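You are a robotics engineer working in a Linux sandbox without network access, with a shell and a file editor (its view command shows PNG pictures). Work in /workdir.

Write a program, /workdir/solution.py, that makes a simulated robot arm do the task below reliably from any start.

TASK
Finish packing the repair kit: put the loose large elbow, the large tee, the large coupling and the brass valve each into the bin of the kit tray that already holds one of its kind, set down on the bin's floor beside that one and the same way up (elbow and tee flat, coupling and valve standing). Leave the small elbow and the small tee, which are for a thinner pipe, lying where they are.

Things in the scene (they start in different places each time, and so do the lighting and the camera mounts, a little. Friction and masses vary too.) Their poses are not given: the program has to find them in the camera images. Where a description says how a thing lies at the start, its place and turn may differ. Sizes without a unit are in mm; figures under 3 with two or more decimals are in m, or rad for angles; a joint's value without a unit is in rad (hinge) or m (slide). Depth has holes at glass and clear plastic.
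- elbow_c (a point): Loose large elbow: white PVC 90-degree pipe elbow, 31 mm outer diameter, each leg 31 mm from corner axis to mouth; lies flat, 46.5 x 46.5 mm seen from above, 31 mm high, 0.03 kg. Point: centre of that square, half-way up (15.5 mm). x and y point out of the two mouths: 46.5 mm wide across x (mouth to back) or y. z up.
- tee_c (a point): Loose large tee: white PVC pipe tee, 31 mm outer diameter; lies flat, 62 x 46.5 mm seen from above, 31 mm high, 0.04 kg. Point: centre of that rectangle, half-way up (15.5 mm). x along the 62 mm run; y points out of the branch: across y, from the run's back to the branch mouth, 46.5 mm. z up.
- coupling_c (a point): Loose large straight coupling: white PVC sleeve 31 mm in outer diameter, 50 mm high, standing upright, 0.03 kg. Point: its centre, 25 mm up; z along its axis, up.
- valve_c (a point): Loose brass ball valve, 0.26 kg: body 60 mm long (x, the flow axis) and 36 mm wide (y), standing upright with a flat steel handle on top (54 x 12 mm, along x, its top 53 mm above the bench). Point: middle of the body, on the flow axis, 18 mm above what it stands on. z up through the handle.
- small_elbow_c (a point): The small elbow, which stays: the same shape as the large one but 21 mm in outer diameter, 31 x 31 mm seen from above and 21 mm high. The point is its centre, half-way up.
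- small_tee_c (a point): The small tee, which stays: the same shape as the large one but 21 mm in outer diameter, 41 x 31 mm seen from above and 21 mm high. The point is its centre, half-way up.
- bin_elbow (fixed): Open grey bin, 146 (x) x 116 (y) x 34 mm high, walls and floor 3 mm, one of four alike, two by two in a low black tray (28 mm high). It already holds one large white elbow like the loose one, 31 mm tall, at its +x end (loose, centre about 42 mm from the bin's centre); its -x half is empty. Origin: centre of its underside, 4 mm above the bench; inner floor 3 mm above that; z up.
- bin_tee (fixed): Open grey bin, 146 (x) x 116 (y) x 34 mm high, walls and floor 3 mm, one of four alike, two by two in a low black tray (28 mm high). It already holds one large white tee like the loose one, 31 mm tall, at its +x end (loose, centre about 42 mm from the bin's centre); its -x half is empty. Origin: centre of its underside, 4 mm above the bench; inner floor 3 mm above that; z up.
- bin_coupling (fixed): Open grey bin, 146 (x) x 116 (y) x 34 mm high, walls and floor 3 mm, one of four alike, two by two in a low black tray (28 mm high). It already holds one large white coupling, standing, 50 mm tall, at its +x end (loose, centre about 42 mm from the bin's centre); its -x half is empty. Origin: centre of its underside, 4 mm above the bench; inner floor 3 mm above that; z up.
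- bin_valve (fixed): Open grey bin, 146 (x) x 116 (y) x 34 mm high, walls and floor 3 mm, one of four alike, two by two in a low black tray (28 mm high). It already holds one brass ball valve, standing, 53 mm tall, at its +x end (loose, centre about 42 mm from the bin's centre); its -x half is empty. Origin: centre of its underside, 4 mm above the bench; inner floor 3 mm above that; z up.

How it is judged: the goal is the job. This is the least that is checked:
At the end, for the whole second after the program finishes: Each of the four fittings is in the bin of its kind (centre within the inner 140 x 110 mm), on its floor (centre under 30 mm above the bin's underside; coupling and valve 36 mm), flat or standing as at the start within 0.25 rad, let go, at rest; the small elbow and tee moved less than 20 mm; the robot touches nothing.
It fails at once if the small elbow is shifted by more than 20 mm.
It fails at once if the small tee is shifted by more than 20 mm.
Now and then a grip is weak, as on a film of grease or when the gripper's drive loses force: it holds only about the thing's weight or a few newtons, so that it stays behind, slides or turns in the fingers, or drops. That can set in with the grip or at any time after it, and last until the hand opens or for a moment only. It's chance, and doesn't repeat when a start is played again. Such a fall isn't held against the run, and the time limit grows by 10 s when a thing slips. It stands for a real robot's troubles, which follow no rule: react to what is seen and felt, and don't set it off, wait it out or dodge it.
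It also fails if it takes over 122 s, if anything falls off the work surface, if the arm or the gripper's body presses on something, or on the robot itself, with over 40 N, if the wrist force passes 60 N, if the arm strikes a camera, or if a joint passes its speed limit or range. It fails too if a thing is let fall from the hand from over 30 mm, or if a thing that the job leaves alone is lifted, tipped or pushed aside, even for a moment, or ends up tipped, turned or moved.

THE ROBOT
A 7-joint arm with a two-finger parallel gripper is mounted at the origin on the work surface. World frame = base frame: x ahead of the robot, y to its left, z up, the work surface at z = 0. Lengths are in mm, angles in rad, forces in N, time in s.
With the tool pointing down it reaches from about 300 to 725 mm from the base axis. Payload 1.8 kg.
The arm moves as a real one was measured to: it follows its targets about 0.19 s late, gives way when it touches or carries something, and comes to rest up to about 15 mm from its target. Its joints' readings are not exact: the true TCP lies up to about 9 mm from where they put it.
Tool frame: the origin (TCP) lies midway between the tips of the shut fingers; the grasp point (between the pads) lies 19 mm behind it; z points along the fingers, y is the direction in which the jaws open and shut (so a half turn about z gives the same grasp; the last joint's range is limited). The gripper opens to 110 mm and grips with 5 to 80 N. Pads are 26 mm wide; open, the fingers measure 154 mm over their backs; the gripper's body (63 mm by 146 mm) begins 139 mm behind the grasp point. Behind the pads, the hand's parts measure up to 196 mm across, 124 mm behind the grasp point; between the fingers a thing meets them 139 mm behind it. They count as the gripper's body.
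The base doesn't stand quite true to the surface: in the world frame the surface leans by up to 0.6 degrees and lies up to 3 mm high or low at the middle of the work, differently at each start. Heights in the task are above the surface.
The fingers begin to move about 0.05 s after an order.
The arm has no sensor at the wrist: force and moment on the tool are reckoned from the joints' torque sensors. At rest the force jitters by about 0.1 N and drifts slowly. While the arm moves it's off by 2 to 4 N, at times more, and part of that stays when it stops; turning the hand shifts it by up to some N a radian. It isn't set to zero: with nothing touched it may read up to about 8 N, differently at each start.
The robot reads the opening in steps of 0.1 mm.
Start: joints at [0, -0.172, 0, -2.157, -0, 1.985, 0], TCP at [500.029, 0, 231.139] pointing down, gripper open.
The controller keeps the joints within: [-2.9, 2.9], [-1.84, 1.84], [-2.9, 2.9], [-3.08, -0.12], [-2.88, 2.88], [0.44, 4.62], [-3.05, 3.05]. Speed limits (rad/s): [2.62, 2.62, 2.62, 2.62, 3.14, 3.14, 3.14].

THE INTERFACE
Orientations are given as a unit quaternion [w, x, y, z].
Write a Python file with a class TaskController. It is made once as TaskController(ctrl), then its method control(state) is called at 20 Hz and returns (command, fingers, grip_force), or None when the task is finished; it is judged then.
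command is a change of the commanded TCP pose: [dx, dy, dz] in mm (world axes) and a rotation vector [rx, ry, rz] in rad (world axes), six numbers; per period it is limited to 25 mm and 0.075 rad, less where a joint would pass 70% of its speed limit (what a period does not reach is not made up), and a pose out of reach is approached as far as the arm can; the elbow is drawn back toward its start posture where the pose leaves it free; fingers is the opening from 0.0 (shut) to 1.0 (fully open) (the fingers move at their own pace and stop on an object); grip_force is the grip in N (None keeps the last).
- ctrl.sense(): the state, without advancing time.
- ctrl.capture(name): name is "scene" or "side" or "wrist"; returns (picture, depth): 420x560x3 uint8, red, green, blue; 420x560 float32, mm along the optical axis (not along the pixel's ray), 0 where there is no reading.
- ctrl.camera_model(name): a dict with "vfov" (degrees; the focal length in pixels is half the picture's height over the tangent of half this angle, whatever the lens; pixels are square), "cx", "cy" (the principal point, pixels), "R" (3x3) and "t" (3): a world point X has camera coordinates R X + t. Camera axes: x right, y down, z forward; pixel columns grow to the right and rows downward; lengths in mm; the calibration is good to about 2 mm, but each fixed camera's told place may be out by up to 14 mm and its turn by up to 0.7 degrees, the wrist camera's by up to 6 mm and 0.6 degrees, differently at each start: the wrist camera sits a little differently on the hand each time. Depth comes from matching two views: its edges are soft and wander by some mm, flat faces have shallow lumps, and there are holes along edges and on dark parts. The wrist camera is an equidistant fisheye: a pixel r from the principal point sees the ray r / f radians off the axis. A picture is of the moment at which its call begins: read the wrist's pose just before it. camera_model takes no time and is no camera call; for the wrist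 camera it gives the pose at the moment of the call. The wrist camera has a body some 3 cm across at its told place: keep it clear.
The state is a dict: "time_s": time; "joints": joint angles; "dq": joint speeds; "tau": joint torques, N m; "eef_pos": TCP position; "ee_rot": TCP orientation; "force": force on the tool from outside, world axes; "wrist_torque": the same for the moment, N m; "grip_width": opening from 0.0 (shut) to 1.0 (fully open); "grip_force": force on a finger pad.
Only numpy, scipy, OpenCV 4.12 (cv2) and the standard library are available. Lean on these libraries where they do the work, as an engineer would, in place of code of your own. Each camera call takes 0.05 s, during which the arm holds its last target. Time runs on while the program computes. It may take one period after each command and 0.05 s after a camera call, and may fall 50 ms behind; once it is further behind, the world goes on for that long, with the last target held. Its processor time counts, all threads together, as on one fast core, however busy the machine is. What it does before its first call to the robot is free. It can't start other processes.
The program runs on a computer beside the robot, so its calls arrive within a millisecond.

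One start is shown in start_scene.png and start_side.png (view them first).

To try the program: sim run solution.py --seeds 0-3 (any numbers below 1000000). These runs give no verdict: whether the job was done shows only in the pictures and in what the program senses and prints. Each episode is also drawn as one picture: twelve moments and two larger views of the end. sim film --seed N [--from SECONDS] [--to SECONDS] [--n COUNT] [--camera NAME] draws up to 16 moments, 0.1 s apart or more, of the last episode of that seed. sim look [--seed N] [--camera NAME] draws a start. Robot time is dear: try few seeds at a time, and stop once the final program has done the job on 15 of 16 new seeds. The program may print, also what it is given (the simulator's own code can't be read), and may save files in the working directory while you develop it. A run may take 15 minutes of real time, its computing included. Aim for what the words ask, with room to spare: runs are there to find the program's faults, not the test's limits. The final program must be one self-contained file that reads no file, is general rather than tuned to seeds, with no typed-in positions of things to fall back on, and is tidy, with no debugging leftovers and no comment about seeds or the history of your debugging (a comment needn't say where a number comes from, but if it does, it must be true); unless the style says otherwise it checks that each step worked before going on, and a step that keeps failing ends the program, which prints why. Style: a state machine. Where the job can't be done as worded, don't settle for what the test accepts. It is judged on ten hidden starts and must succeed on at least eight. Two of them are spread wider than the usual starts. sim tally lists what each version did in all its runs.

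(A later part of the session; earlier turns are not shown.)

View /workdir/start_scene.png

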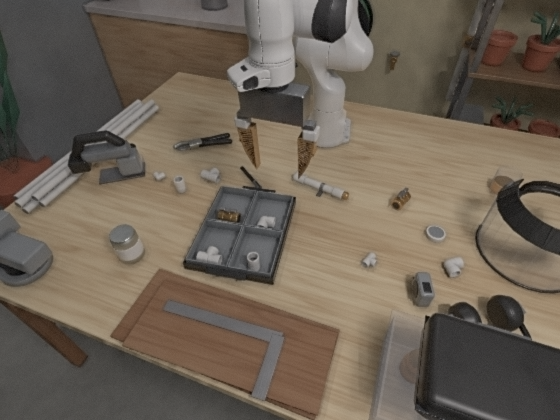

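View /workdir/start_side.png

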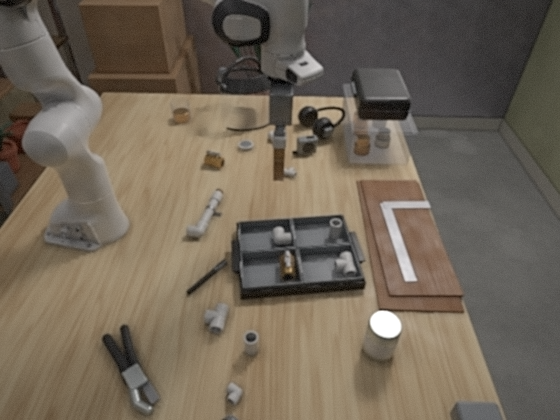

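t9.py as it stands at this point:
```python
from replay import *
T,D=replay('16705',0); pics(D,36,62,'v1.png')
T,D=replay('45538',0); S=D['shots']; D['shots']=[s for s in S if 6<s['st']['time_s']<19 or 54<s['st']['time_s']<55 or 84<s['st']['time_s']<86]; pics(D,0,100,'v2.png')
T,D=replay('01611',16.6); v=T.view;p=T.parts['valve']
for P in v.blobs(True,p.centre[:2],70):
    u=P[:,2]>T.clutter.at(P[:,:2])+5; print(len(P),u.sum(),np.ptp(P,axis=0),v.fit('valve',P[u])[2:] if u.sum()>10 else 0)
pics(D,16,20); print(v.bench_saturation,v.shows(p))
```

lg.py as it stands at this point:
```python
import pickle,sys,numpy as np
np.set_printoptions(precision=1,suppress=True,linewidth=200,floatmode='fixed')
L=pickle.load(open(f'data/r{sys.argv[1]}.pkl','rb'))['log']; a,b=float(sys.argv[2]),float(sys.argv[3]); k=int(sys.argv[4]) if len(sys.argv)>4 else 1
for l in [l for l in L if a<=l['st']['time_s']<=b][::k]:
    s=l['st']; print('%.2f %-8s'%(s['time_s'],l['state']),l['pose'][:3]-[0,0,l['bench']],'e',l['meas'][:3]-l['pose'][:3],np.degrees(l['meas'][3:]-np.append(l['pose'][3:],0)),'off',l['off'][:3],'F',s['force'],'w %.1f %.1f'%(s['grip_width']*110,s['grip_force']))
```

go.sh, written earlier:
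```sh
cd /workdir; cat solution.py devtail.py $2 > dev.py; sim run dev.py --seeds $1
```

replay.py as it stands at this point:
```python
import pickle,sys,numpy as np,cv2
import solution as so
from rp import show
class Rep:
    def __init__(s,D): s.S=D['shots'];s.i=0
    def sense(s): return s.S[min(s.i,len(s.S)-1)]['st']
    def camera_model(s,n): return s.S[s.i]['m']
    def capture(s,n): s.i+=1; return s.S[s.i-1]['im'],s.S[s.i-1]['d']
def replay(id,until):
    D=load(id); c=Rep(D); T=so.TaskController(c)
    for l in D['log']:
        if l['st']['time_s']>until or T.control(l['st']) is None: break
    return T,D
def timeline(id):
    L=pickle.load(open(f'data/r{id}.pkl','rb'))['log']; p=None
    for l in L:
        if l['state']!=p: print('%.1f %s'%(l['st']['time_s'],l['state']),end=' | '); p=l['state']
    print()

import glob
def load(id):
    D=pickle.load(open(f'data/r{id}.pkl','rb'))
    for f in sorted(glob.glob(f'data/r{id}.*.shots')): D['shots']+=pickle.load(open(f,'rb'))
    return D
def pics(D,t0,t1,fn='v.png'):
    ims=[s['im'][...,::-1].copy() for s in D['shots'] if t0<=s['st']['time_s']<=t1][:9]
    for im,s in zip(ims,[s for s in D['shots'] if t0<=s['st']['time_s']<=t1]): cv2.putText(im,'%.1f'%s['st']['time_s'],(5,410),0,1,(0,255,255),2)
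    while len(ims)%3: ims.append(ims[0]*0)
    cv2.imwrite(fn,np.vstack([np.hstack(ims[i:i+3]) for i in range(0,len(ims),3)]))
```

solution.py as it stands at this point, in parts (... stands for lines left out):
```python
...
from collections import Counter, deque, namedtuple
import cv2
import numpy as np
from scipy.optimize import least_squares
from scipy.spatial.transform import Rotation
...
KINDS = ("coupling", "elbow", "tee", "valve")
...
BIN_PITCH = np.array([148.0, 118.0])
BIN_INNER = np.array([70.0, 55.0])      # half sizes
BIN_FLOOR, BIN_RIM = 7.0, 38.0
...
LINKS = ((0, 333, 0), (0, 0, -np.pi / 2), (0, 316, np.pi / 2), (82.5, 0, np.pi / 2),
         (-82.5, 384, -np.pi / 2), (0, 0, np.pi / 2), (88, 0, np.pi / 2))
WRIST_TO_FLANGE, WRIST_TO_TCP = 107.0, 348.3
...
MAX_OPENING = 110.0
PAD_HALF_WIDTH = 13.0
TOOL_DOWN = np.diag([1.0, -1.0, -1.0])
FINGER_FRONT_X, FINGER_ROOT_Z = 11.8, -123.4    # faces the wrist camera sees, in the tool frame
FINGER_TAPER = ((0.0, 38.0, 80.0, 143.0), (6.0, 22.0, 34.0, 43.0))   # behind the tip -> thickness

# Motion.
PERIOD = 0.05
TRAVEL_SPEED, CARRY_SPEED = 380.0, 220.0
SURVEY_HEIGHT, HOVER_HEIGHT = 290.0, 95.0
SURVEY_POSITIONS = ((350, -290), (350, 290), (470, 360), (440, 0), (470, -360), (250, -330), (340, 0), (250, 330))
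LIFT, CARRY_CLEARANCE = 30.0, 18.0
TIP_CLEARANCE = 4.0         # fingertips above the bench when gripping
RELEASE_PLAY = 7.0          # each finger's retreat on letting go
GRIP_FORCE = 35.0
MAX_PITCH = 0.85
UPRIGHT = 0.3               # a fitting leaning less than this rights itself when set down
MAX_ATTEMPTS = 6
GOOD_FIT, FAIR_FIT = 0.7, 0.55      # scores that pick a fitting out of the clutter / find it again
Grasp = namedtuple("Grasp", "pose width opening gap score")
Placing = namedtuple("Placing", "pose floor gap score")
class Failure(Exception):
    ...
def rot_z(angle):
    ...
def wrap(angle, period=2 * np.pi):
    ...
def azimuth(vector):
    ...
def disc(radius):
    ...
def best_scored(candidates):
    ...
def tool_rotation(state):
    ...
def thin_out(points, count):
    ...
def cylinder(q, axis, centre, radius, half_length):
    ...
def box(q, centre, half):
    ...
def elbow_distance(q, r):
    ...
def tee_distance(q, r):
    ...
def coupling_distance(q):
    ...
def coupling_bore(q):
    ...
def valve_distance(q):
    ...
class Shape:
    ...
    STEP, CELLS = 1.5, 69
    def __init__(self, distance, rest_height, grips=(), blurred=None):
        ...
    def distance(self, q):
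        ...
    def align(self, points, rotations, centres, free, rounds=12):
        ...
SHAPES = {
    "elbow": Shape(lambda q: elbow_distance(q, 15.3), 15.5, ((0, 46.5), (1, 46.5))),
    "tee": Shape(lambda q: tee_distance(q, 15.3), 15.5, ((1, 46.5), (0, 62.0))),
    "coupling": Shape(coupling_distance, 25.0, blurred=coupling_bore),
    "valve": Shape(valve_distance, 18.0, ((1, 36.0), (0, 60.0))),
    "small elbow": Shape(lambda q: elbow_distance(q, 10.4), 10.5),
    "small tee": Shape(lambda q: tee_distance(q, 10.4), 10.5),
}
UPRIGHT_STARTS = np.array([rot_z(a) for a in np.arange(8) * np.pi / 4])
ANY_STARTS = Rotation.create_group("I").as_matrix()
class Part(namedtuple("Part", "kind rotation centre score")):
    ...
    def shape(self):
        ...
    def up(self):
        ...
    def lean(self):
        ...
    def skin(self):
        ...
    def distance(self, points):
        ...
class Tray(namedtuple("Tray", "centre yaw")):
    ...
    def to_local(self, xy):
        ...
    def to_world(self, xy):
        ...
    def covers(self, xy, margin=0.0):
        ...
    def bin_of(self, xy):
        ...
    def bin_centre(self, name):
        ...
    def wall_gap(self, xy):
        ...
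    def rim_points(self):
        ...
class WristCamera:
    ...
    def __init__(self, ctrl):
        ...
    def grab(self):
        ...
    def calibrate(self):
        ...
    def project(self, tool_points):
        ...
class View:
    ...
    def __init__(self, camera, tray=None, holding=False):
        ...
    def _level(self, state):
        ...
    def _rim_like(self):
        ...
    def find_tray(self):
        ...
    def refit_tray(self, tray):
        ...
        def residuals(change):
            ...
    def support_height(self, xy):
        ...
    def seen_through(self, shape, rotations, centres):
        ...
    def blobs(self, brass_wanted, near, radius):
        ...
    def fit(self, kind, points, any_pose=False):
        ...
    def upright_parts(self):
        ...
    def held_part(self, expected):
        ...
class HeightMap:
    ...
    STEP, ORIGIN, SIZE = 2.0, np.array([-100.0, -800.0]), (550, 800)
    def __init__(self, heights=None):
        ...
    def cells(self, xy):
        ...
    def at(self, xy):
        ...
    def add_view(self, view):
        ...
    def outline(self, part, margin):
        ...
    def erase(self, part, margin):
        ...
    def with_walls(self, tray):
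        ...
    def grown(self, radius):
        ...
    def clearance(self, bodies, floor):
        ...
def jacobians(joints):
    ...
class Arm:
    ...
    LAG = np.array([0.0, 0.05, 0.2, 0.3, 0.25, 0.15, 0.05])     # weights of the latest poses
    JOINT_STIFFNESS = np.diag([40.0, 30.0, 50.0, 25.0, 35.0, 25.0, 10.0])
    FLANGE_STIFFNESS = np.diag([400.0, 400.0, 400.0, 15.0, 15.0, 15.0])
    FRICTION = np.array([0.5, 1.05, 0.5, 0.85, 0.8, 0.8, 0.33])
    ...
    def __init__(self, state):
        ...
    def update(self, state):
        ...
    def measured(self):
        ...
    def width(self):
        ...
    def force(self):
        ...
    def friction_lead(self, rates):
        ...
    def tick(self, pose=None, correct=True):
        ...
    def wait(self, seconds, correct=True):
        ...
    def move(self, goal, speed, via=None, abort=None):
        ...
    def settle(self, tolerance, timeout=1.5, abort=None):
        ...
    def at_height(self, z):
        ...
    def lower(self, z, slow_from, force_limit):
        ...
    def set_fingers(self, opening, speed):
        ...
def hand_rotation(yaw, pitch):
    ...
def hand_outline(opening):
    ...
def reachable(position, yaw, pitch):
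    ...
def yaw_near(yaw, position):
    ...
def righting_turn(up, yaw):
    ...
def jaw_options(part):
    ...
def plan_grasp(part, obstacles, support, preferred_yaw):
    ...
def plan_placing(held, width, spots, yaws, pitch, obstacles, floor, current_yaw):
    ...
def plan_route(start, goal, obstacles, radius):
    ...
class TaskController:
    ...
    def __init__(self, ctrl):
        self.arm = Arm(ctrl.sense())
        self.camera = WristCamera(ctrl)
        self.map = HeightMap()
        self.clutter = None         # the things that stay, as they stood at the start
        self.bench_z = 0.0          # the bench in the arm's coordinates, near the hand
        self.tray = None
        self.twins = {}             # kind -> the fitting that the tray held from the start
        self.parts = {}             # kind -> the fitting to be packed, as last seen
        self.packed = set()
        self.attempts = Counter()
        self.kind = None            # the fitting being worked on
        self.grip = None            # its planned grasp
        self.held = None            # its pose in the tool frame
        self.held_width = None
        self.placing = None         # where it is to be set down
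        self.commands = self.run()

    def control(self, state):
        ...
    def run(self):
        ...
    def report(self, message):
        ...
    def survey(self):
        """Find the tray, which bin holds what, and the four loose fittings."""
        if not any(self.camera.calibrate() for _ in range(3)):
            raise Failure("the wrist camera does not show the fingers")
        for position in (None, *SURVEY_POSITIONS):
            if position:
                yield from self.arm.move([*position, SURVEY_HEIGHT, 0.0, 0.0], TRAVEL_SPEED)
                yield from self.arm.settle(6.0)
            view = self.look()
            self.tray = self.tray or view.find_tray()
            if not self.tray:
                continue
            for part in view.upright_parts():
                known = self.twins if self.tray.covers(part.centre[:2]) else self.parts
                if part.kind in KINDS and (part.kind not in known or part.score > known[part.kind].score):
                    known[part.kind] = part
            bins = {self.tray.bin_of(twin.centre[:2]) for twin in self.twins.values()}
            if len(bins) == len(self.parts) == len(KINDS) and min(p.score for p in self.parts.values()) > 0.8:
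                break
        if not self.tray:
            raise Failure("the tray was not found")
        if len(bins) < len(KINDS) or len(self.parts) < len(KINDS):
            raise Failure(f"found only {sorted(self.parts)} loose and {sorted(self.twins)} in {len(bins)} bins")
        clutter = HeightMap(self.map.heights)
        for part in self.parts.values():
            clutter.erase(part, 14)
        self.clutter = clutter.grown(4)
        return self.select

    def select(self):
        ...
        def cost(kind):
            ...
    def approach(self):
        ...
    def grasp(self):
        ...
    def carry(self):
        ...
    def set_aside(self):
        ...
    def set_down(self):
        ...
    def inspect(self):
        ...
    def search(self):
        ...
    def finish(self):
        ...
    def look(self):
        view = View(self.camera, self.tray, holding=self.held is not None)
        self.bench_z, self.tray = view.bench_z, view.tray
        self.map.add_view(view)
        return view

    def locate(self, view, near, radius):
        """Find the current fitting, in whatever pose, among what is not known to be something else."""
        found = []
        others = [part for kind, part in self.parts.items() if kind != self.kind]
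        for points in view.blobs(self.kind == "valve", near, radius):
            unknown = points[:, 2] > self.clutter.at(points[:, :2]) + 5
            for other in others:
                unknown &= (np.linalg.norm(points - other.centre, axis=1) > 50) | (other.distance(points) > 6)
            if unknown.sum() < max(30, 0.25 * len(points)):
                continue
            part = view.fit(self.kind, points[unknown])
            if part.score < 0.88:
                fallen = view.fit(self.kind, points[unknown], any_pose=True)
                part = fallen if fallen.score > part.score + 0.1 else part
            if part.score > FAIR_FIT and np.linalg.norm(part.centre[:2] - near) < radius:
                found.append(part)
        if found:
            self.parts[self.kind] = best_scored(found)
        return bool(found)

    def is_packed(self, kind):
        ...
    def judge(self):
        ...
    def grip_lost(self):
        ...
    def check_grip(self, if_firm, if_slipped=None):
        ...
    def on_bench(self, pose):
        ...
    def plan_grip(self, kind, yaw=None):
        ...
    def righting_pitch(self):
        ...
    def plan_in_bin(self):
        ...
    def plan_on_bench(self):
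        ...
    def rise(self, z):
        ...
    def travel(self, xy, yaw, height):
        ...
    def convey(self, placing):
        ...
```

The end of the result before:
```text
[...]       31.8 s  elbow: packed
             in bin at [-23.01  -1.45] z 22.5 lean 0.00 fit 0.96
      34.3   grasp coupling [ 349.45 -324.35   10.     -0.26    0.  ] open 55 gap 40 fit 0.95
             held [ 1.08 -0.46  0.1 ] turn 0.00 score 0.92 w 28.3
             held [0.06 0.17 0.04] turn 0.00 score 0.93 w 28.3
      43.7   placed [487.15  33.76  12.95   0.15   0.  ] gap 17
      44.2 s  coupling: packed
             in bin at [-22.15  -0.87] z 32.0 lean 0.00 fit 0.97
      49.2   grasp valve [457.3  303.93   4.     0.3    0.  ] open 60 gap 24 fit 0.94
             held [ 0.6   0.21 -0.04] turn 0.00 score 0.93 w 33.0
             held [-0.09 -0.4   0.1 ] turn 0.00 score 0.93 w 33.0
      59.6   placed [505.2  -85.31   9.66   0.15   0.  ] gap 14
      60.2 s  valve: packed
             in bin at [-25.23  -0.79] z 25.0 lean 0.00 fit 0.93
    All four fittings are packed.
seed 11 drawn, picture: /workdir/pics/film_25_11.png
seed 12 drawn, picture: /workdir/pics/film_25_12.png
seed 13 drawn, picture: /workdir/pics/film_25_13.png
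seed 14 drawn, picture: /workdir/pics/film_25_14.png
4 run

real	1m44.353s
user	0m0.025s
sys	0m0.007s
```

```bash
cd /workdir; cat > audit.py <<'E'
from replay import *
import io,contextlib
def audit(id):
    D=load(id); c=Rep(D); T=so.TaskController(c); out={}; key=None; B=[]
    with contextlib.redirect_stdout(io.StringIO()):
      for l in D['log']:
        n=c.i
        if T.control(l['st']) is None: break
        if c.i!=n and T.view: B.append((*T.view.tcp[:2],T.bench_z))
    B=np.array(B); A=np.c_[B[:,:2],np.ones(len(B))]; pl=np.linalg.lstsq(A,B[:,2],rcond=None)[0]
    c=Rep(D); T=so.TaskController(c)
    with contextlib.redirect_stdout(io.StringIO()):
      for l in D['log']:
        if T.control(l['st']) is None: break
        if T.clutter is None or not T.kind: continue
        if key!=(c.i,T.kind): 
            key=(c.i,T.kind); ob=T.obstacles(T.kind)
            if l['state'] in('grasp','set_down','inspect') : ob.erase(T.parts[T.kind],8); ob.draw(T.tray.rim_points())
            idx=np.argwhere(ob.heights>12); P=np.c_[ob.ORIGIN+(idx+.5)*2,ob.heights[tuple(idx.T)]]
            from scipy.spatial import cKDTree
            tree=cKDTree(np.vstack([P[P[:,2]-d>5]-[0,0,d] for d in (0,5,10,15,20,25,30,40)]))
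        st=l['st']; body=so.hand_outline(st['grip_width']*110)
        if T.held: body=np.vstack([body,T.held.skin()[:200]])
        W=body@so.tool_rotation(st).T+st['eef_pos']-[0,0,pl@[*st['eef_pos'][:2],1]]
        d=tree.query(W,distance_upper_bound=60)[0].min(); k=l['state']
        if d<out.get(k,(99,))[0]: out[k]=(round(d,1),round(st['time_s'],1))
    print(id,'bench range %.1f..%.1f res %.1f'%(B[:,2].min(),B[:,2].max(),np.abs(A@pl-B[:,2]).max()),{k:tuple(map(float,v)) for k,v in out.items()},flush=True)
from multiprocessing import Pool
with Pool(4) as p: p.map(audit,sys.argv[1:])
E
OMP_NUM_THREADS=1 python3 audit.py 07704 57903 84836 01627
```

View /workdir/pics/film_25_13.png

```text
84836 bench range 2.1..5.2 res 1.0 {'carry': (17.6, 27.2), 'aim': (22.0, 15.1), 'set_down': (8.3, 17.8), 'inspect': (50.5, 32.0), 'select': (32.8, 58.8), 'approach': (29.6, 48.5), 'grasp': (20.4, 24.0), 'review': (32.9, 58.9)}
01627 bench range 1.1..5.7 res 0.4 {'grasp': (21.7, 22.6), 'carry': (11.8, 12.5), 'aim': (15.8, 13.9), 'set_down': (8.4, 30.6), 'inspect': (51.5, 17.8), 'select': (32.9, 60.2), 'approach': (33.6, 32.6), 'review': (33.1, 60.3)}
07704 bench range 0.5..4.8 res 0.9 {'approach': (32.9, 44.7), 'grasp': (18.1, 20.4), 'carry': (13.1, 12.1), 'aim': (21.2, 54.3), 'set_down': (6.5, 15.1), 'inspect': (48.3, 57.5), 'select': (32.3, 58.1), 'review': (33.1, 58.2)}
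57903 bench range -0.3..6.7 res 1.2 {'approach': (32.4, 20.4), 'grasp': (19.5, 12.7), 'carry': (14.7, 15.9), 'aim': (18.1, 16.7), 'set_down': (8.4, 56.7), 'inspect': (49.3, 19.7), 'select': (32.2, 20.3), 'review': (56.0, 58.0)}
```

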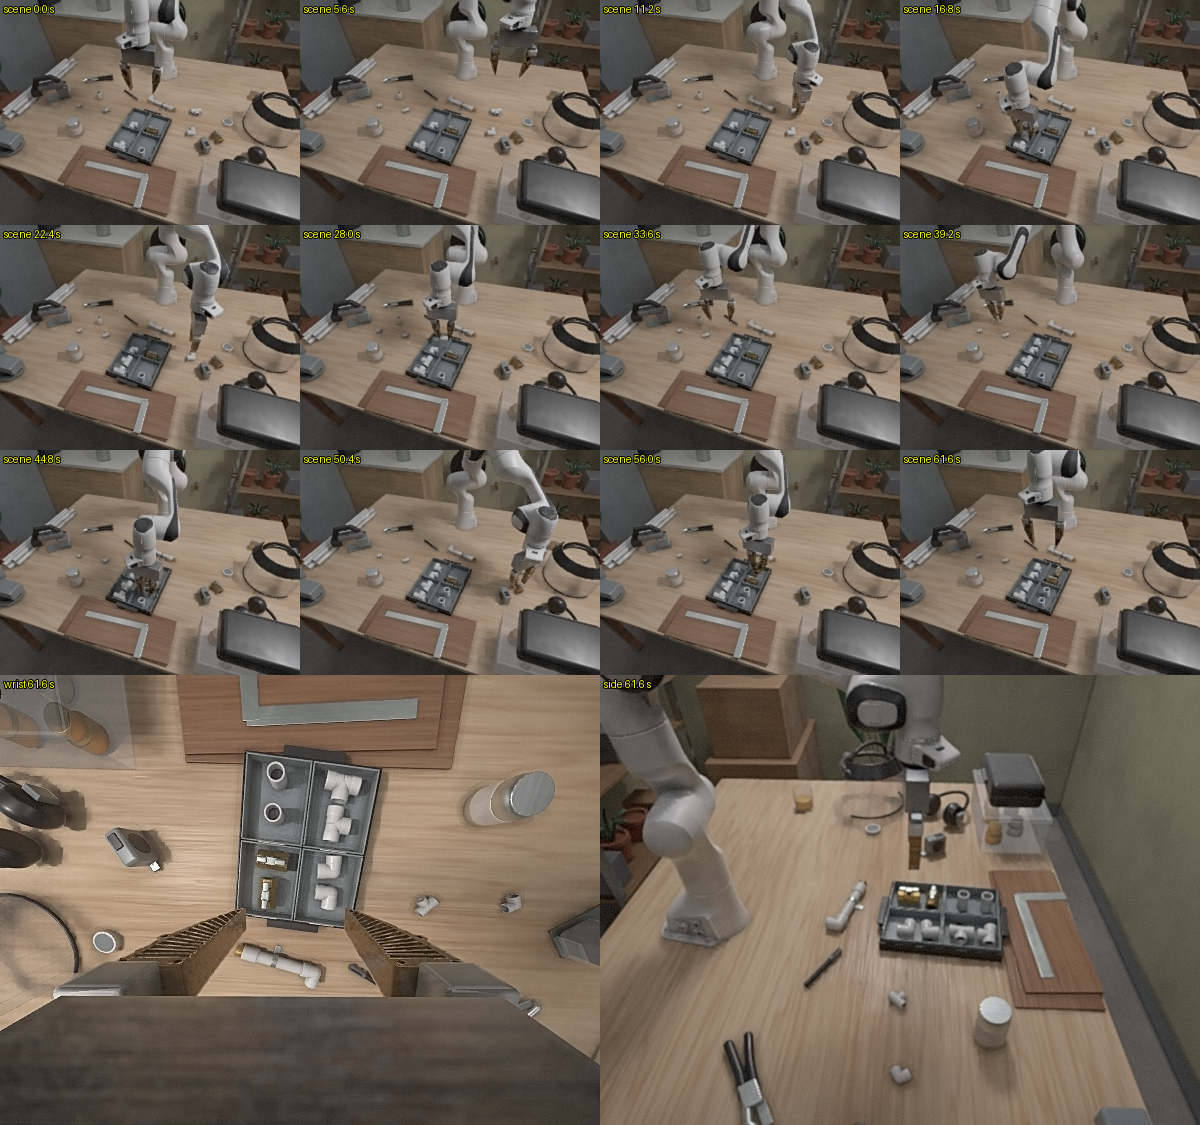

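```bash
cd /workdir; python3 - <<'E'
import pickle,glob,numpy as np
R=[]
for id in '07704 57903 84836 01627 41948 45538 51073 35598 45720 53226'.split():
    L=pickle.load(open(f'data/r{id}.pkl','rb'))['log']; F=np.array([l['st']['force'][2] for l in L]); Fm=np.array([np.median(F[max(i-2,0):i+1]) for i in range(len(F))]); z=np.array([l['pose'][2] for l in L]); m=np.array([l['meas'][2] for l in L])
    i=1
    while i<len(L):
        if L[i]['state'] in('set_down','grasp') and z[i]<z[i-1]-.5:
            j=i
            while z[j+1]<z[j]-.01: j+=1
            if j-i>12:
                st=[Fm[k]-np.median(Fm[max(i,k-16):k]) for k in range(i+1,j+1) if m[k]>m[j+6]+2]
                R.append((L[i]['state'],round(max(st),1),round(F[j-2:j+8].max()-np.median(F[i:j]),1)))
            i=j
        i+=1
for s in('grasp','set_down'): print(s,'free',sorted(r[1] for r in R if r[0]==s)[-6:],'peak',sorted(r[2] for r in R if r[0]==s)[-6:])
s=open('solution.py').read()
def rep(a,b,n=1):
    global s
    assert s.count(a)==n,(a,s.count(a)); s=s.replace(a,b)
rep('''            clutter.erase(part, 14)
''','''            clutter.erase(part, 14)
        clutter.heights[clutter.footprint(self.tray.rim_points()[:, :2], 10)] = 0
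''')
rep("# the things that stay, as they stood at the start","# the things outside the tray that stay where they are")
rep("others = [part for kind, part in self.parts.items() if kind != self.kind]","others = self.placed_twins() + [part for kind, part in self.parts.items() if kind != self.kind]")
rep('''        contents = [twin.moved(self.tray.yaw, self.tray.centre) for twin in self.twins.values()]
        contents += [self.parts[kind] for kind in self.packed - {handled}]
''','''        contents = self.placed_twins() + [self.parts[kind] for kind in self.packed - {handled}]
''')
rep('''    def bin_for(self''','''    def placed_twins(self):
        return [twin.moved(self.tray.yaw, self.tray.centre) for twin in self.twins.values()]

    def bin_for(self''')
rep('''        self.view = None ''','''        self.bench_seen = []        # (x, y, bench_z) of every view
        self.view = None ''')
rep('''        self.map.add_view(view)
        return view
''','''        self.bench_seen.append((*view.tcp[:2], view.bench_z))
        self.map.add_view(view)
        return view

    def bench_along(self, path):
        """The bench's z below each pose of a path, going by its slope between the views so far."""
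        seen = np.array(self.bench_seen) - np.mean(self.bench_seen, 0)
        slope = np.linalg.lstsq(seen[:, :2], seen[:, 2], rcond=0.1)[0]
        return self.bench_z + (path[:, :2] - self.view.tcp[:2]) @ slope
''')
rep('''        path, heights = plan_route(arm.pose, placing.pose, self.obstacles(self.kind), radius, slanted)
''','''        obstacles = self.obstacles(self.kind)
        unseen = cv2.erode((~self.map.seen).astype(np.uint8), disc(4)) > 0
        obstacles.heights[unseen] = np.maximum(obstacles.heights[unseen], BIN_RIM)
        path, heights = plan_route(arm.pose, placing.pose, obstacles, radius, slanted)
''')
rep("path[:, 2] = self.bench_z + ramp_over(path, heights) + hang","path[:, 2] = self.bench_along(path) + ramp_over(path, heights) + hang")
rep("22.0, 18.0","22.0, 20.0")
rep("(470, 360), (440, 0), (470, -360), (250, -330), (340, 0), (250, 330))","(470, 360), (520, 0), (470, -360), (250, -330), (360, 0), (250, 330))")
rep('''            if force - np.median(readings[-16:]) > force_limit or force - readings[0] > force_limit + 4:
''','''            limit = force_limit if pace < 30 else max(force_limit, 6.0)     # the reading is noisier at speed
            if force - np.median(readings[-16:]) > limit or force - readings[0] > limit + 4:
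''')
open('solution.py','w').write(s)
E
time bash go.sh 15-18 inj.py | grep -v '   held'
```

```text
grasp free [np.float64(2.0), np.float64(2.0), np.float64(2.2), np.float64(2.4), np.float64(2.4), np.float64(2.6)] peak [np.float64(1.3), np.float64(1.4), np.float64(1.5), np.float64(1.6), np.float64(2.0), np.float64(2.0)]
set_down free [np.float64(1.9), np.float64(1.9), np.float64(2.0), np.float64(2.3), np.float64(2.3), np.float64(2.7)] peak [np.float64(12.7), np.float64(13.8), np.float64(14.2), np.float64(15.3), np.float64(16.2), np.float64(16.4)]
seed 15: ran (93.4 s, 2.0 s of it while the program computed)
  peaks (forces smoothed over 0.04 s; joint_speed as a share of its limit): {'wrist_N': 5.97, 'joint_speed': 0.45}
  printed:
    ID 29267
    drops {'coupling': 0.999226882897218, 'valve': 0.15349690434850405}
       7.7   grasp tee [408.03 352.31   4.     1.8    0.  ] open 70 gap 40 fit 0.96
      18.0   placed [624.75 -52.89  10.08  -0.19   0.  ] gap 9
      18.6 s  tee: packed
             in bin at [-25.14  -0.95] z 22.5 lean 0.00 fit 0.95
      20.6   grasp valve [ 459.46 -207.15    4.      0.26    0.  ] open 60 gap 26 fit 0.93
      24.9   INJECT drop at [ 460.56 -204.03   38.77]
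      25.1 s  valve: is held with 0 N, has slid 0 mm and turned 0.00 rad
      25.6 s  valve: slipped out of the fingers
      25.6   placed [ 462.19 -174.75    3.04    0.18    0.  ] gap 36
      27.9 s  valve: not packed yet, leaning 0.00 rad
      29.4   grasp valve [ 454.91 -194.09    4.      0.17    0.  ] open 60 gap 40 fit 0.92
      37.7   placed [476.67 -24.64  12.7   -0.18   0.  ] gap 14
      38.2 s  valve: packed
             in bin at [-22.87  -0.48] z 25.0 lean 0.00 fit 0.93
      40.2   grasp coupling [ 484.75 -300.33   10.      0.26    0.  ] open 55 gap 40 fit 0.95
      46.6   INJECT drop at [643.39  46.78  67.38]
      46.9 s  coupling: is held with 0 N, has slid 0 mm and turned 0.00 rad
      47.4 s  coupling: slipped out of the fingers
      49.8 s  coupling: not packed yet, leaning 0.83 rad
      51.5   grasp coupling [603.21  22.04  46.21   0.79   0.  ] open 55 gap 40 fit 0.97
      54.2 s  coupling: the fingers closed to 1 mm, not 31 mm
      56.3 s  coupling: not where it was seen last
      58.3 s  coupling: not packed yet, leaning 1.56 rad
      63.0   grasp coupling [665.9   66.34  18.55  -1.28  -0.62] open 39 gap 6 fit 0.98
      75.2   placed [657.64  64.19  21.58  -1.75   0.96] gap 4
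      76.9 s  coupling: packed
             in bin at [-14.18   0.27] z 29.8 lean 0.04 fit 0.91
      81.3   grasp elbow [590.54 308.94   4.     0.34   0.  ] open 70 gap 19 fit 0.95
      89.9   placed [498.41  94.72  10.04  -0.17   0.  ] gap 10
      90.6 s  elbow: packed
             in bin at [-24.55  -2.53] z 22.5 lean 0.00 fit 0.96
    All four fittings are packed.
seed 16: ran (95.02 s, 1.38 s of it while the program computed)
  peaks (forces smoothed over 0.04 s; joint_speed as a share of its limit): {'wrist_N': 6.08, 'joint_speed': 0.64}
  printed:
    ID 97377
    drops {'tee': 0.7215085819642832, 'coupling': 0.36279364115319745}
       6.5   grasp coupling [353.48 270.61  10.    -0.     0.  ] open 55 gap 28 fit 0.95
      11.0   INJECT drop at [347.91 227.63  57.63]
      11.3 s  coupling: is held with 0 N, has slid 0 mm and turned 0.00 rad
      11.8 s  coupling: slipped out of the fingers
      13.9 s  coupling: not packed yet, leaning 1.56 rad
      15.7   grasp coupling [330.63 256.79  13.14   1.33  -0.78] open 55 gap 28 fit 0.98
      28.8   placed [423.99  55.22  24.17  -0.05   0.8 ] gap 16
      30.6 s  coupling: packed
             in bin at [-38.88   1.9 ] z 32.0 lean 0.00 fit 0.83
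      32.5   grasp elbow [457.25 334.76   4.    -0.51   0.  ] open 70 gap 40 fit 0.94
      43.1   placed [599.91  48.2    9.89  -0.05   0.  ] gap 10
      43.7 s  elbow: packed
             in bin at [-17.06  -0.3 ] z 22.5 lean 0.00 fit 0.96
      45.6   grasp valve [ 495.48 -281.84    4.     -0.37    0.  ] open 60 gap 40 fit 0.94
      55.9   placed [596.54 171.19  10.14  -0.06   0.  ] gap 14
      56.5 s  valve: packed
             in bin at [-24.86   0.53] z 25.0 lean 0.00 fit 0.93
      59.2   grasp tee [ 417.29 -364.99    4.     -1.5     0.  ] open 70 gap 40 fit 0.96
      65.1   INJECT drop at [334.28  23.3   69.61]
      65.4 s  tee: is held with 0 N, has slid 0 mm and turned 0.00 rad
      66.0 s  tee: slipped out of the fingers
      68.2 s  tee: not packed yet, leaning 0.00 rad
      69.7   grasp tee [333.41  53.01  11.67   0.26   0.  ] open 81 gap 16 fit 0.96
      72.8 s  tee: the fingers closed to 37 mm, not 57 mm
      74.8   grasp tee [336.    51.44  11.67   0.26   0.  ] open 81 gap 18 fit 0.96
      77.7 s  tee: the fingers closed to 34 mm, not 57 mm
      79.7   grasp tee [340.13  51.01  11.67   0.26   0.  ] open 79 gap 16 fit 0.97
      82.4 s  tee: the fingers closed to 34 mm, not 55 mm
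      84.5   grasp tee [339.5   51.15  11.67   0.26   0.  ] open 81 gap 16 fit 0.95
      87.2 s  tee: the fingers closed to 36 mm, not 57 mm
      89.3   grasp tee [338.82  50.9    4.     0.26   0.  ] open 82 gap 16 fit 0.95
      92.2 s  tee: the fingers closed to 39 mm, not 58 mm
    Stopped approach the tee is still not packed after 6 attempts
seed 17: ran (101.8 s, 1.45 s of it while the program computed)
  peaks (forces smoothed over 0.04 s; joint_speed as a share of its limit): {'wrist_N': 8.68, 'joint_speed': 0.47}
  printed:
    ID 88560
    drops {'coupling': 0.33653824692671086, 'valve': 0.5969998897607461}
       6.5   grasp coupling [356.02 331.63  10.    -0.     0.  ] open 55 gap 25 fit 0.96
       9.1 s  coupling: is held with 1 N, has slid 2 mm and turned 0.00 rad
      14.1   placed [356.02 331.63   5.23  -0.     0.  ] gap 27
      14.9 s  coupling: not packed yet, leaning 0.00 rad
             in bin at [-185.77  273.07] z 25.0 lean 0.00 fit 0.95
      15.3   grasp coupling [357.73 328.44  10.     0.     0.  ] open 55 gap 29 fit 0.95
      19.5   INJECT drop at [359.45 217.99  33.24]
      19.8 s  coupling: is held with 0 N, has slid 0 mm and turned 0.00 rad
      20.1 s  coupling: is held with 35 N, has slid 20 mm and turned 0.07 rad
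      20.1   placed [368.47 162.93   6.48  -0.02   0.  ] gap 30
      21.6   placed [368.47 162.93  27.21  -0.02   0.  ] gap 40
      22.2 s  coupling: not packed yet, leaning 0.00 rad
             in bin at [-154.66  111.39] z 25.0 lean 0.00 fit 0.96
      22.8   grasp coupling [367.27 163.69  10.     0.     0.  ] open 55 gap 36 fit 0.95
      31.9   placed [491.71 -78.34  13.28  -0.05   0.  ] gap 16
      32.6 s  coupling: packed
             in bin at [-26.88  -1.28] z 32.0 lean 0.00 fit 0.95
      34.2   grasp elbow [ 430.59 -292.59    4.      0.27    0.  ] open 70 gap 34 fit 0.95
      45.1   placed [645.36  32.7    9.35  -0.05   0.  ] gap 10
      45.7 s  elbow: packed
             in bin at [-27.63  -1.26] z 22.5 lean 0.00 fit 0.96
      48.4   grasp valve [ 364.56 -356.14    4.     -0.56    0.  ] open 60 gap 40 fit 0.93
      53.5   INJECT drop at [ 513.91 -236.39   35.08]
      53.8 s  valve: is held with 0 N, has slid 0 mm and turned 0.00 rad
      54.3 s  valve: slipped out of the fingers
      54.3   placed [ 556.85 -203.53    1.93   -0.23    0.  ] gap 6
      56.8 s  valve: not packed yet, leaning 1.47 rad
      59.0   grasp valve [ 537.91 -188.87   13.07   -1.67   -0.62] open 84 gap 8 fit 0.98
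      70.6   placed [ 537.88 -223.91    9.76   -1.67    0.85] gap 40
      72.7 s  valve: not packed yet, leaning 0.00 rad
             in bin at [  29.44 -147.64] z 18.0 lean 0.00 fit 0.93
      75.1   grasp valve [ 542.68 -231.05    4.     -0.15    0.  ] open 60 gap 38 fit 0.93
      83.5   placed [645.38 -87.84   9.58  -0.05   0.  ] gap 14
      84.1 s  valve: packed
             in bin at [-24.19  -2.63] z 25.0 lean 0.00 fit 0.94
      87.7   grasp tee [ 447.65 -426.39    4.     -0.69    0.  ] open 70 gap 40 fit 0.95
      98.4   placed [501.47  42.03   9.29  -0.06   0.  ] gap 10
      99.0 s  tee: packed
             in bin at [-21.93  -0.35] z 22.5 lean 0.00 fit 0.96
    All four fittings are packed.
seed 18: ran (87.57 s, 1.02 s of it while the program computed)
  peaks (forces smoothed over 0.04 s; joint_speed as a share of its limit): {'wrist_N': 10.63, 'joint_speed': 0.43}
  printed:
    ID 15811
    drops {'coupling': 0.7594984073308118, 'valve': 0.4137270807991603}
       6.4   grasp elbow [426.55 326.75   4.     0.29   0.  ] open 70 gap 38 fit 0.98
      17.0   placed [640.26  60.44  10.85  -0.16   0.  ] gap 10
      17.6 s  elbow: packed
             in bin at [-18.81  -0.49] z 22.5 lean 0.00 fit 0.95
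      20.0   grasp tee [ 466.1  -317.91    4.      0.41    0.  ] open 70 gap 17 fit 0.97
      30.2   placed [483.59  86.48   9.62  -0.16   0.  ] gap 10
      30.8 s  tee: packed
             in bin at [-24.42  -1.44] z 22.5 lean 0.00 fit 0.96
      32.7   grasp coupling [ 418.53 -242.51   10.      0.26    0.  ] open 55 gap 40 fit 0.96
      36.1 s  coupling: is held with 5 N, has slid 1 mm and turned 0.00 rad
      39.9   placed [ 418.53 -242.51    5.79    0.26    0.  ] gap 40
      40.6 s  coupling: not packed yet, leaning 0.00 rad
             in bin at [ -35.17 -211.14] z 25.0 lean 0.00 fit 0.97
      41.0   grasp coupling [ 419.31 -242.83   10.      0.26    0.  ] open 55 gap 40 fit 0.96
      45.3   INJECT drop at [ 545.76 -143.66   76.76]
      45.6 s  coupling: is held with 0 N, has slid 17 mm and turned 0.10 rad
      46.0 s  coupling: is held with 32 N, has slid 6 mm and turned 0.00 rad
      50.9   placed [624.23 -59.28  27.39  -0.16   0.  ] gap 20
      51.4 s  coupling: packed
             in bin at [-24.92  -5.2 ] z 32.0 lean 0.00 fit 0.94
      56.7   grasp valve [ 442.59 -439.57    4.     -0.46    0.  ] open 60 gap 38 fit 0.94
      61.5   INJECT drop at [ 452.72 -314.86   30.44]
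      61.8 s  valve: is held with 0 N, has slid 0 mm and turned 0.00 rad
      62.1 s  valve: is held with 50 N, has slid 37 mm and turned 0.00 rad
      62.1   placed [ 454.12 -256.96    3.3    -0.33    0.  ] gap 40
      63.5   placed [ 454.12 -256.96   40.15   -0.33    0.  ] gap 40
      64.2 s  valve: not where it was set down
             in bin at [  -0.21 -218.02] z 7.1 lean 0.01 fit 0.95
    Stopped search the valve was lost and not found again
seed 15 drawn, picture: /workdir/pics/film_29_15.png
seed 16 drawn, picture: /workdir/pics/film_29_16.png
seed 17 drawn, picture: /workdir/pics/film_29_17.png
seed 18 drawn, picture: /workdir/pics/film_29_18.png
4 run

real	2m47.282s
user	0m0.030s
sys	0m0.015s
```

```bash
cd /workdir; cat > t9.py <<'E'
from replay import *
T,D=replay('97377',0); pics(D,66,82,'v1.png')
T,D=replay('15811',64.3); pics(D,61,72,'v2.png'); v=T.view;p=T.parts['valve'];print(p)
for P in v.blobs(True,p.centre[:2],100):
    u=P[:,2]>T.clutter.at(P[:,:2])+5; print(len(P),u.sum(),np.ptp(P,axis=0),v.fit('valve',P[u])[2:] if u.sum()>10 else 0,v.fit('valve',P[u],True) if u.sum()>10 else 0)
E
python3 t9.py; python3 lg.py 15811 61.4 63.6 2
```

View /workdir/v1.png

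View /workdir/v2.png

```text
  17.6 s  elbow: packed
  30.8 s  tee: packed
  36.1 s  coupling: is held with 5 N, has slid 1 mm and turned 0.00 rad
  40.6 s  coupling: not packed yet, leaning 0.00 rad
  45.6 s  coupling: is held with 0 N, has slid 17 mm and turned 0.10 rad
  46.0 s  coupling: is held with 32 N, has slid 6 mm and turned 0.00 rad
  51.4 s  coupling: packed
  61.8 s  valve: is held with 0 N, has slid 0 mm and turned 0.00 rad
  62.1 s  valve: is held with 50 N, has slid 37 mm and turned 0.00 rad
  64.2 s  valve: not where it was set down
Part(kind='valve', rotation=array([[ 0.95,  0.32, -0.01],
       [-0.32,  0.95,  0.01],
       [ 0.01, -0.01,  1.  ]]), centre=array([ 452.53, -256.27,    7.06]), score=np.float64(0.9487513809934299))
520 520 [17.31 41.21 19.53] (array([ 449.78, -334.94,   18.  ]), np.float64(-0.672)) Part(kind='valve', rotation=array([[ 0.93, -0.3 ,  0.19],
       [-0.35, -0.64,  0.69],
       [-0.09, -0.71, -0.7 ]]), centre=array([ 427.48, -327.07,   82.92]), score=np.float64(0.8852731483446514))
61.40 carry    [ 452.1 -289.4   24.7] e [ -0.8 -45.8  -1.5] [-1.9  0.4  0.1] off [-6.9  2.1 10.7] F [-1.8 -3.3 -3.2] w 31.9 34.9
61.50 carry    [ 453.4 -267.9   24.7] e [ -0.7 -47.0   0.1] [-1.9  0.3  0.1] off [-7.3  2.0 10.0] F [-1.3 -3.2 -2.7] w 31.9 34.9
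61.60 carry    [ 454.1 -257.0   24.8] e [ -0.5 -36.6   1.0] [-1.5  0.3  0.1] off [-6.9  1.8  8.5] F [-1.5 -3.6 -0.5] w 40.1 0.0
61.70 carry    [ 454.1 -257.0   24.8] e [  1.2 -15.3   2.7] [-0.6  0.1  0.0] off [-6.2  1.2  5.5] F [-0.6 -0.2 -0.3] w 46.9 0.0
61.80 set_down [ 454.1 -257.0   24.0] e [ 2.4 -0.6  6.5] [ 0.5 -0.2 -0.1] off [-4.5 -1.3  0.5] F [-0.4 -0.9  0.3] w 47.7 0.0
61.95 set_down [ 454.1 -257.0   22.3] e [-0.6  4.1  8.2] [ 0.8 -0.1 -0.1] off [ 0.1 -4.2  0.2] F [-1.2 -4.4  3.2] w 38.8 2.4
62.05 set_down [ 454.1 -257.0   22.3] e [0.5 2.3 9.8] [ 0.4 -0.4 -0.2] off [-0.7 -4.5 -2.0] F [ 1.3 -4.4 -2.6] w 8.2 30.0
62.15 set_down [ 454.1 -257.0   22.4] e [-1.6  0.8  6.7] [ 0.1 -0.2 -0.2] off [-5.6 -0.3  4.0] F [-0.5 -0.1  5.0] w 5.3 50.0
62.30 set_down [ 454.1 -257.0   22.4] e [-1.6  0.2  6.0] [ 0.1 -0.2 -0.2] off [-6.7 -0.1  4.4] F [-1.5 -0.6  6.0] w 5.2 50.1
62.40 set_down [ 454.1 -257.0   22.4] e [-1.5  0.2  6.2] [ 0.1 -0.2 -0.2] off [-6.8 -0.1  4.4] F [-0.9 -0.2  6.0] w 7.2 33.1
62.50 set_down [ 454.1 -257.0   22.4] e [-1.8  0.4  6.0] [ 0.1 -0.2 -0.2] off [-6.7 -0.1  4.4] F [-0.4 -1.7 -0.4] w 12.2 18.5
62.60 set_down [ 454.1 -257.0   22.4] e [-3.0  0.5  5.1] [ 0.0 -0.0 -0.2] off [-6.7  0.0  4.4] F [-0.3 -1.3  0.6] w 17.8 18.2
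62.70 set_down [ 454.1 -257.0   23.5] e [-3.3  0.2  3.9] [-0.0 -0.0 -0.2] off [-3.8  0.9  1.2] F [-0.4 -1.0  0.3] w 19.0 18.2
62.80 set_down [ 454.1 -257.0   27.5] e [-3.4  0.1 -0.1] [-0.0 -0.0 -0.2] off [-5.5  2.7  4.7] F [-0.5 -1.0  0.6] w 19.3 18.2
62.90 set_down [ 454.1 -257.0   33.9] e [-3.3  0.5 -6.7] [ 0.0  0.0 -0.2] off [-5.2  2.9  5.4] F [ 0.0 -1.9 -0.5] w 19.3 18.0
63.00 set_down [ 454.1 -257.0   43.1] e [ -3.2   0.5 -15.8] [ 0.1  0.0 -0.2] off [-4.5  3.0  6.6] F [ 0.0 -1.9 -1.5] w 19.3 17.9
63.10 set_down [ 454.1 -257.0   56.4] e [ -3.5   0.1 -27.6] [ 0.0  0.2 -0.2] off [-3.7  3.4  9.2] F [-0.8 -1.7 -3.2] w 19.3 18.5
63.20 set_down [ 454.1 -257.0   75.6] e [ -3.7  -0.1 -42.0] [-0.1  0.6 -0.1] off [-2.9  3.6 12.1] F [-0.7 -2.0 -4.6] w 19.3 18.8
63.30 set_down [ 454.1 -257.0   88.0] e [ -3.0  -0.2 -43.7] [-0.2  0.8 -0.1] off [-2.9  3.7 14.1] F [-1.1 -1.5 -5.7] w 19.3 18.8
63.40 set_down [ 454.1 -257.0   94.1] e [ -1.3  -0.7 -32.3] [-0.1  0.8 -0.1] off [-5.5  5.0 14.1] F [-1.2 -1.9 -4.0] w 19.3 18.8
63.50 inspect  [ 453.3 -256.6   95.0] e [  1.7  -2.0 -13.4] [-0.1  0.4 -0.2] off [-3.8  3.9  9.6] F [-0.7 -1.9 -1.1] w 19.3 18.7
63.60 inspect  [ 452.5 -256.3   95.0] e [ 3.2 -2.3  1.5] [-0.1 -0.1 -0.3] off [-1.1  2.2  2.1] F [-2.4 -2.4 -1.2] w 28.4 18.8
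```

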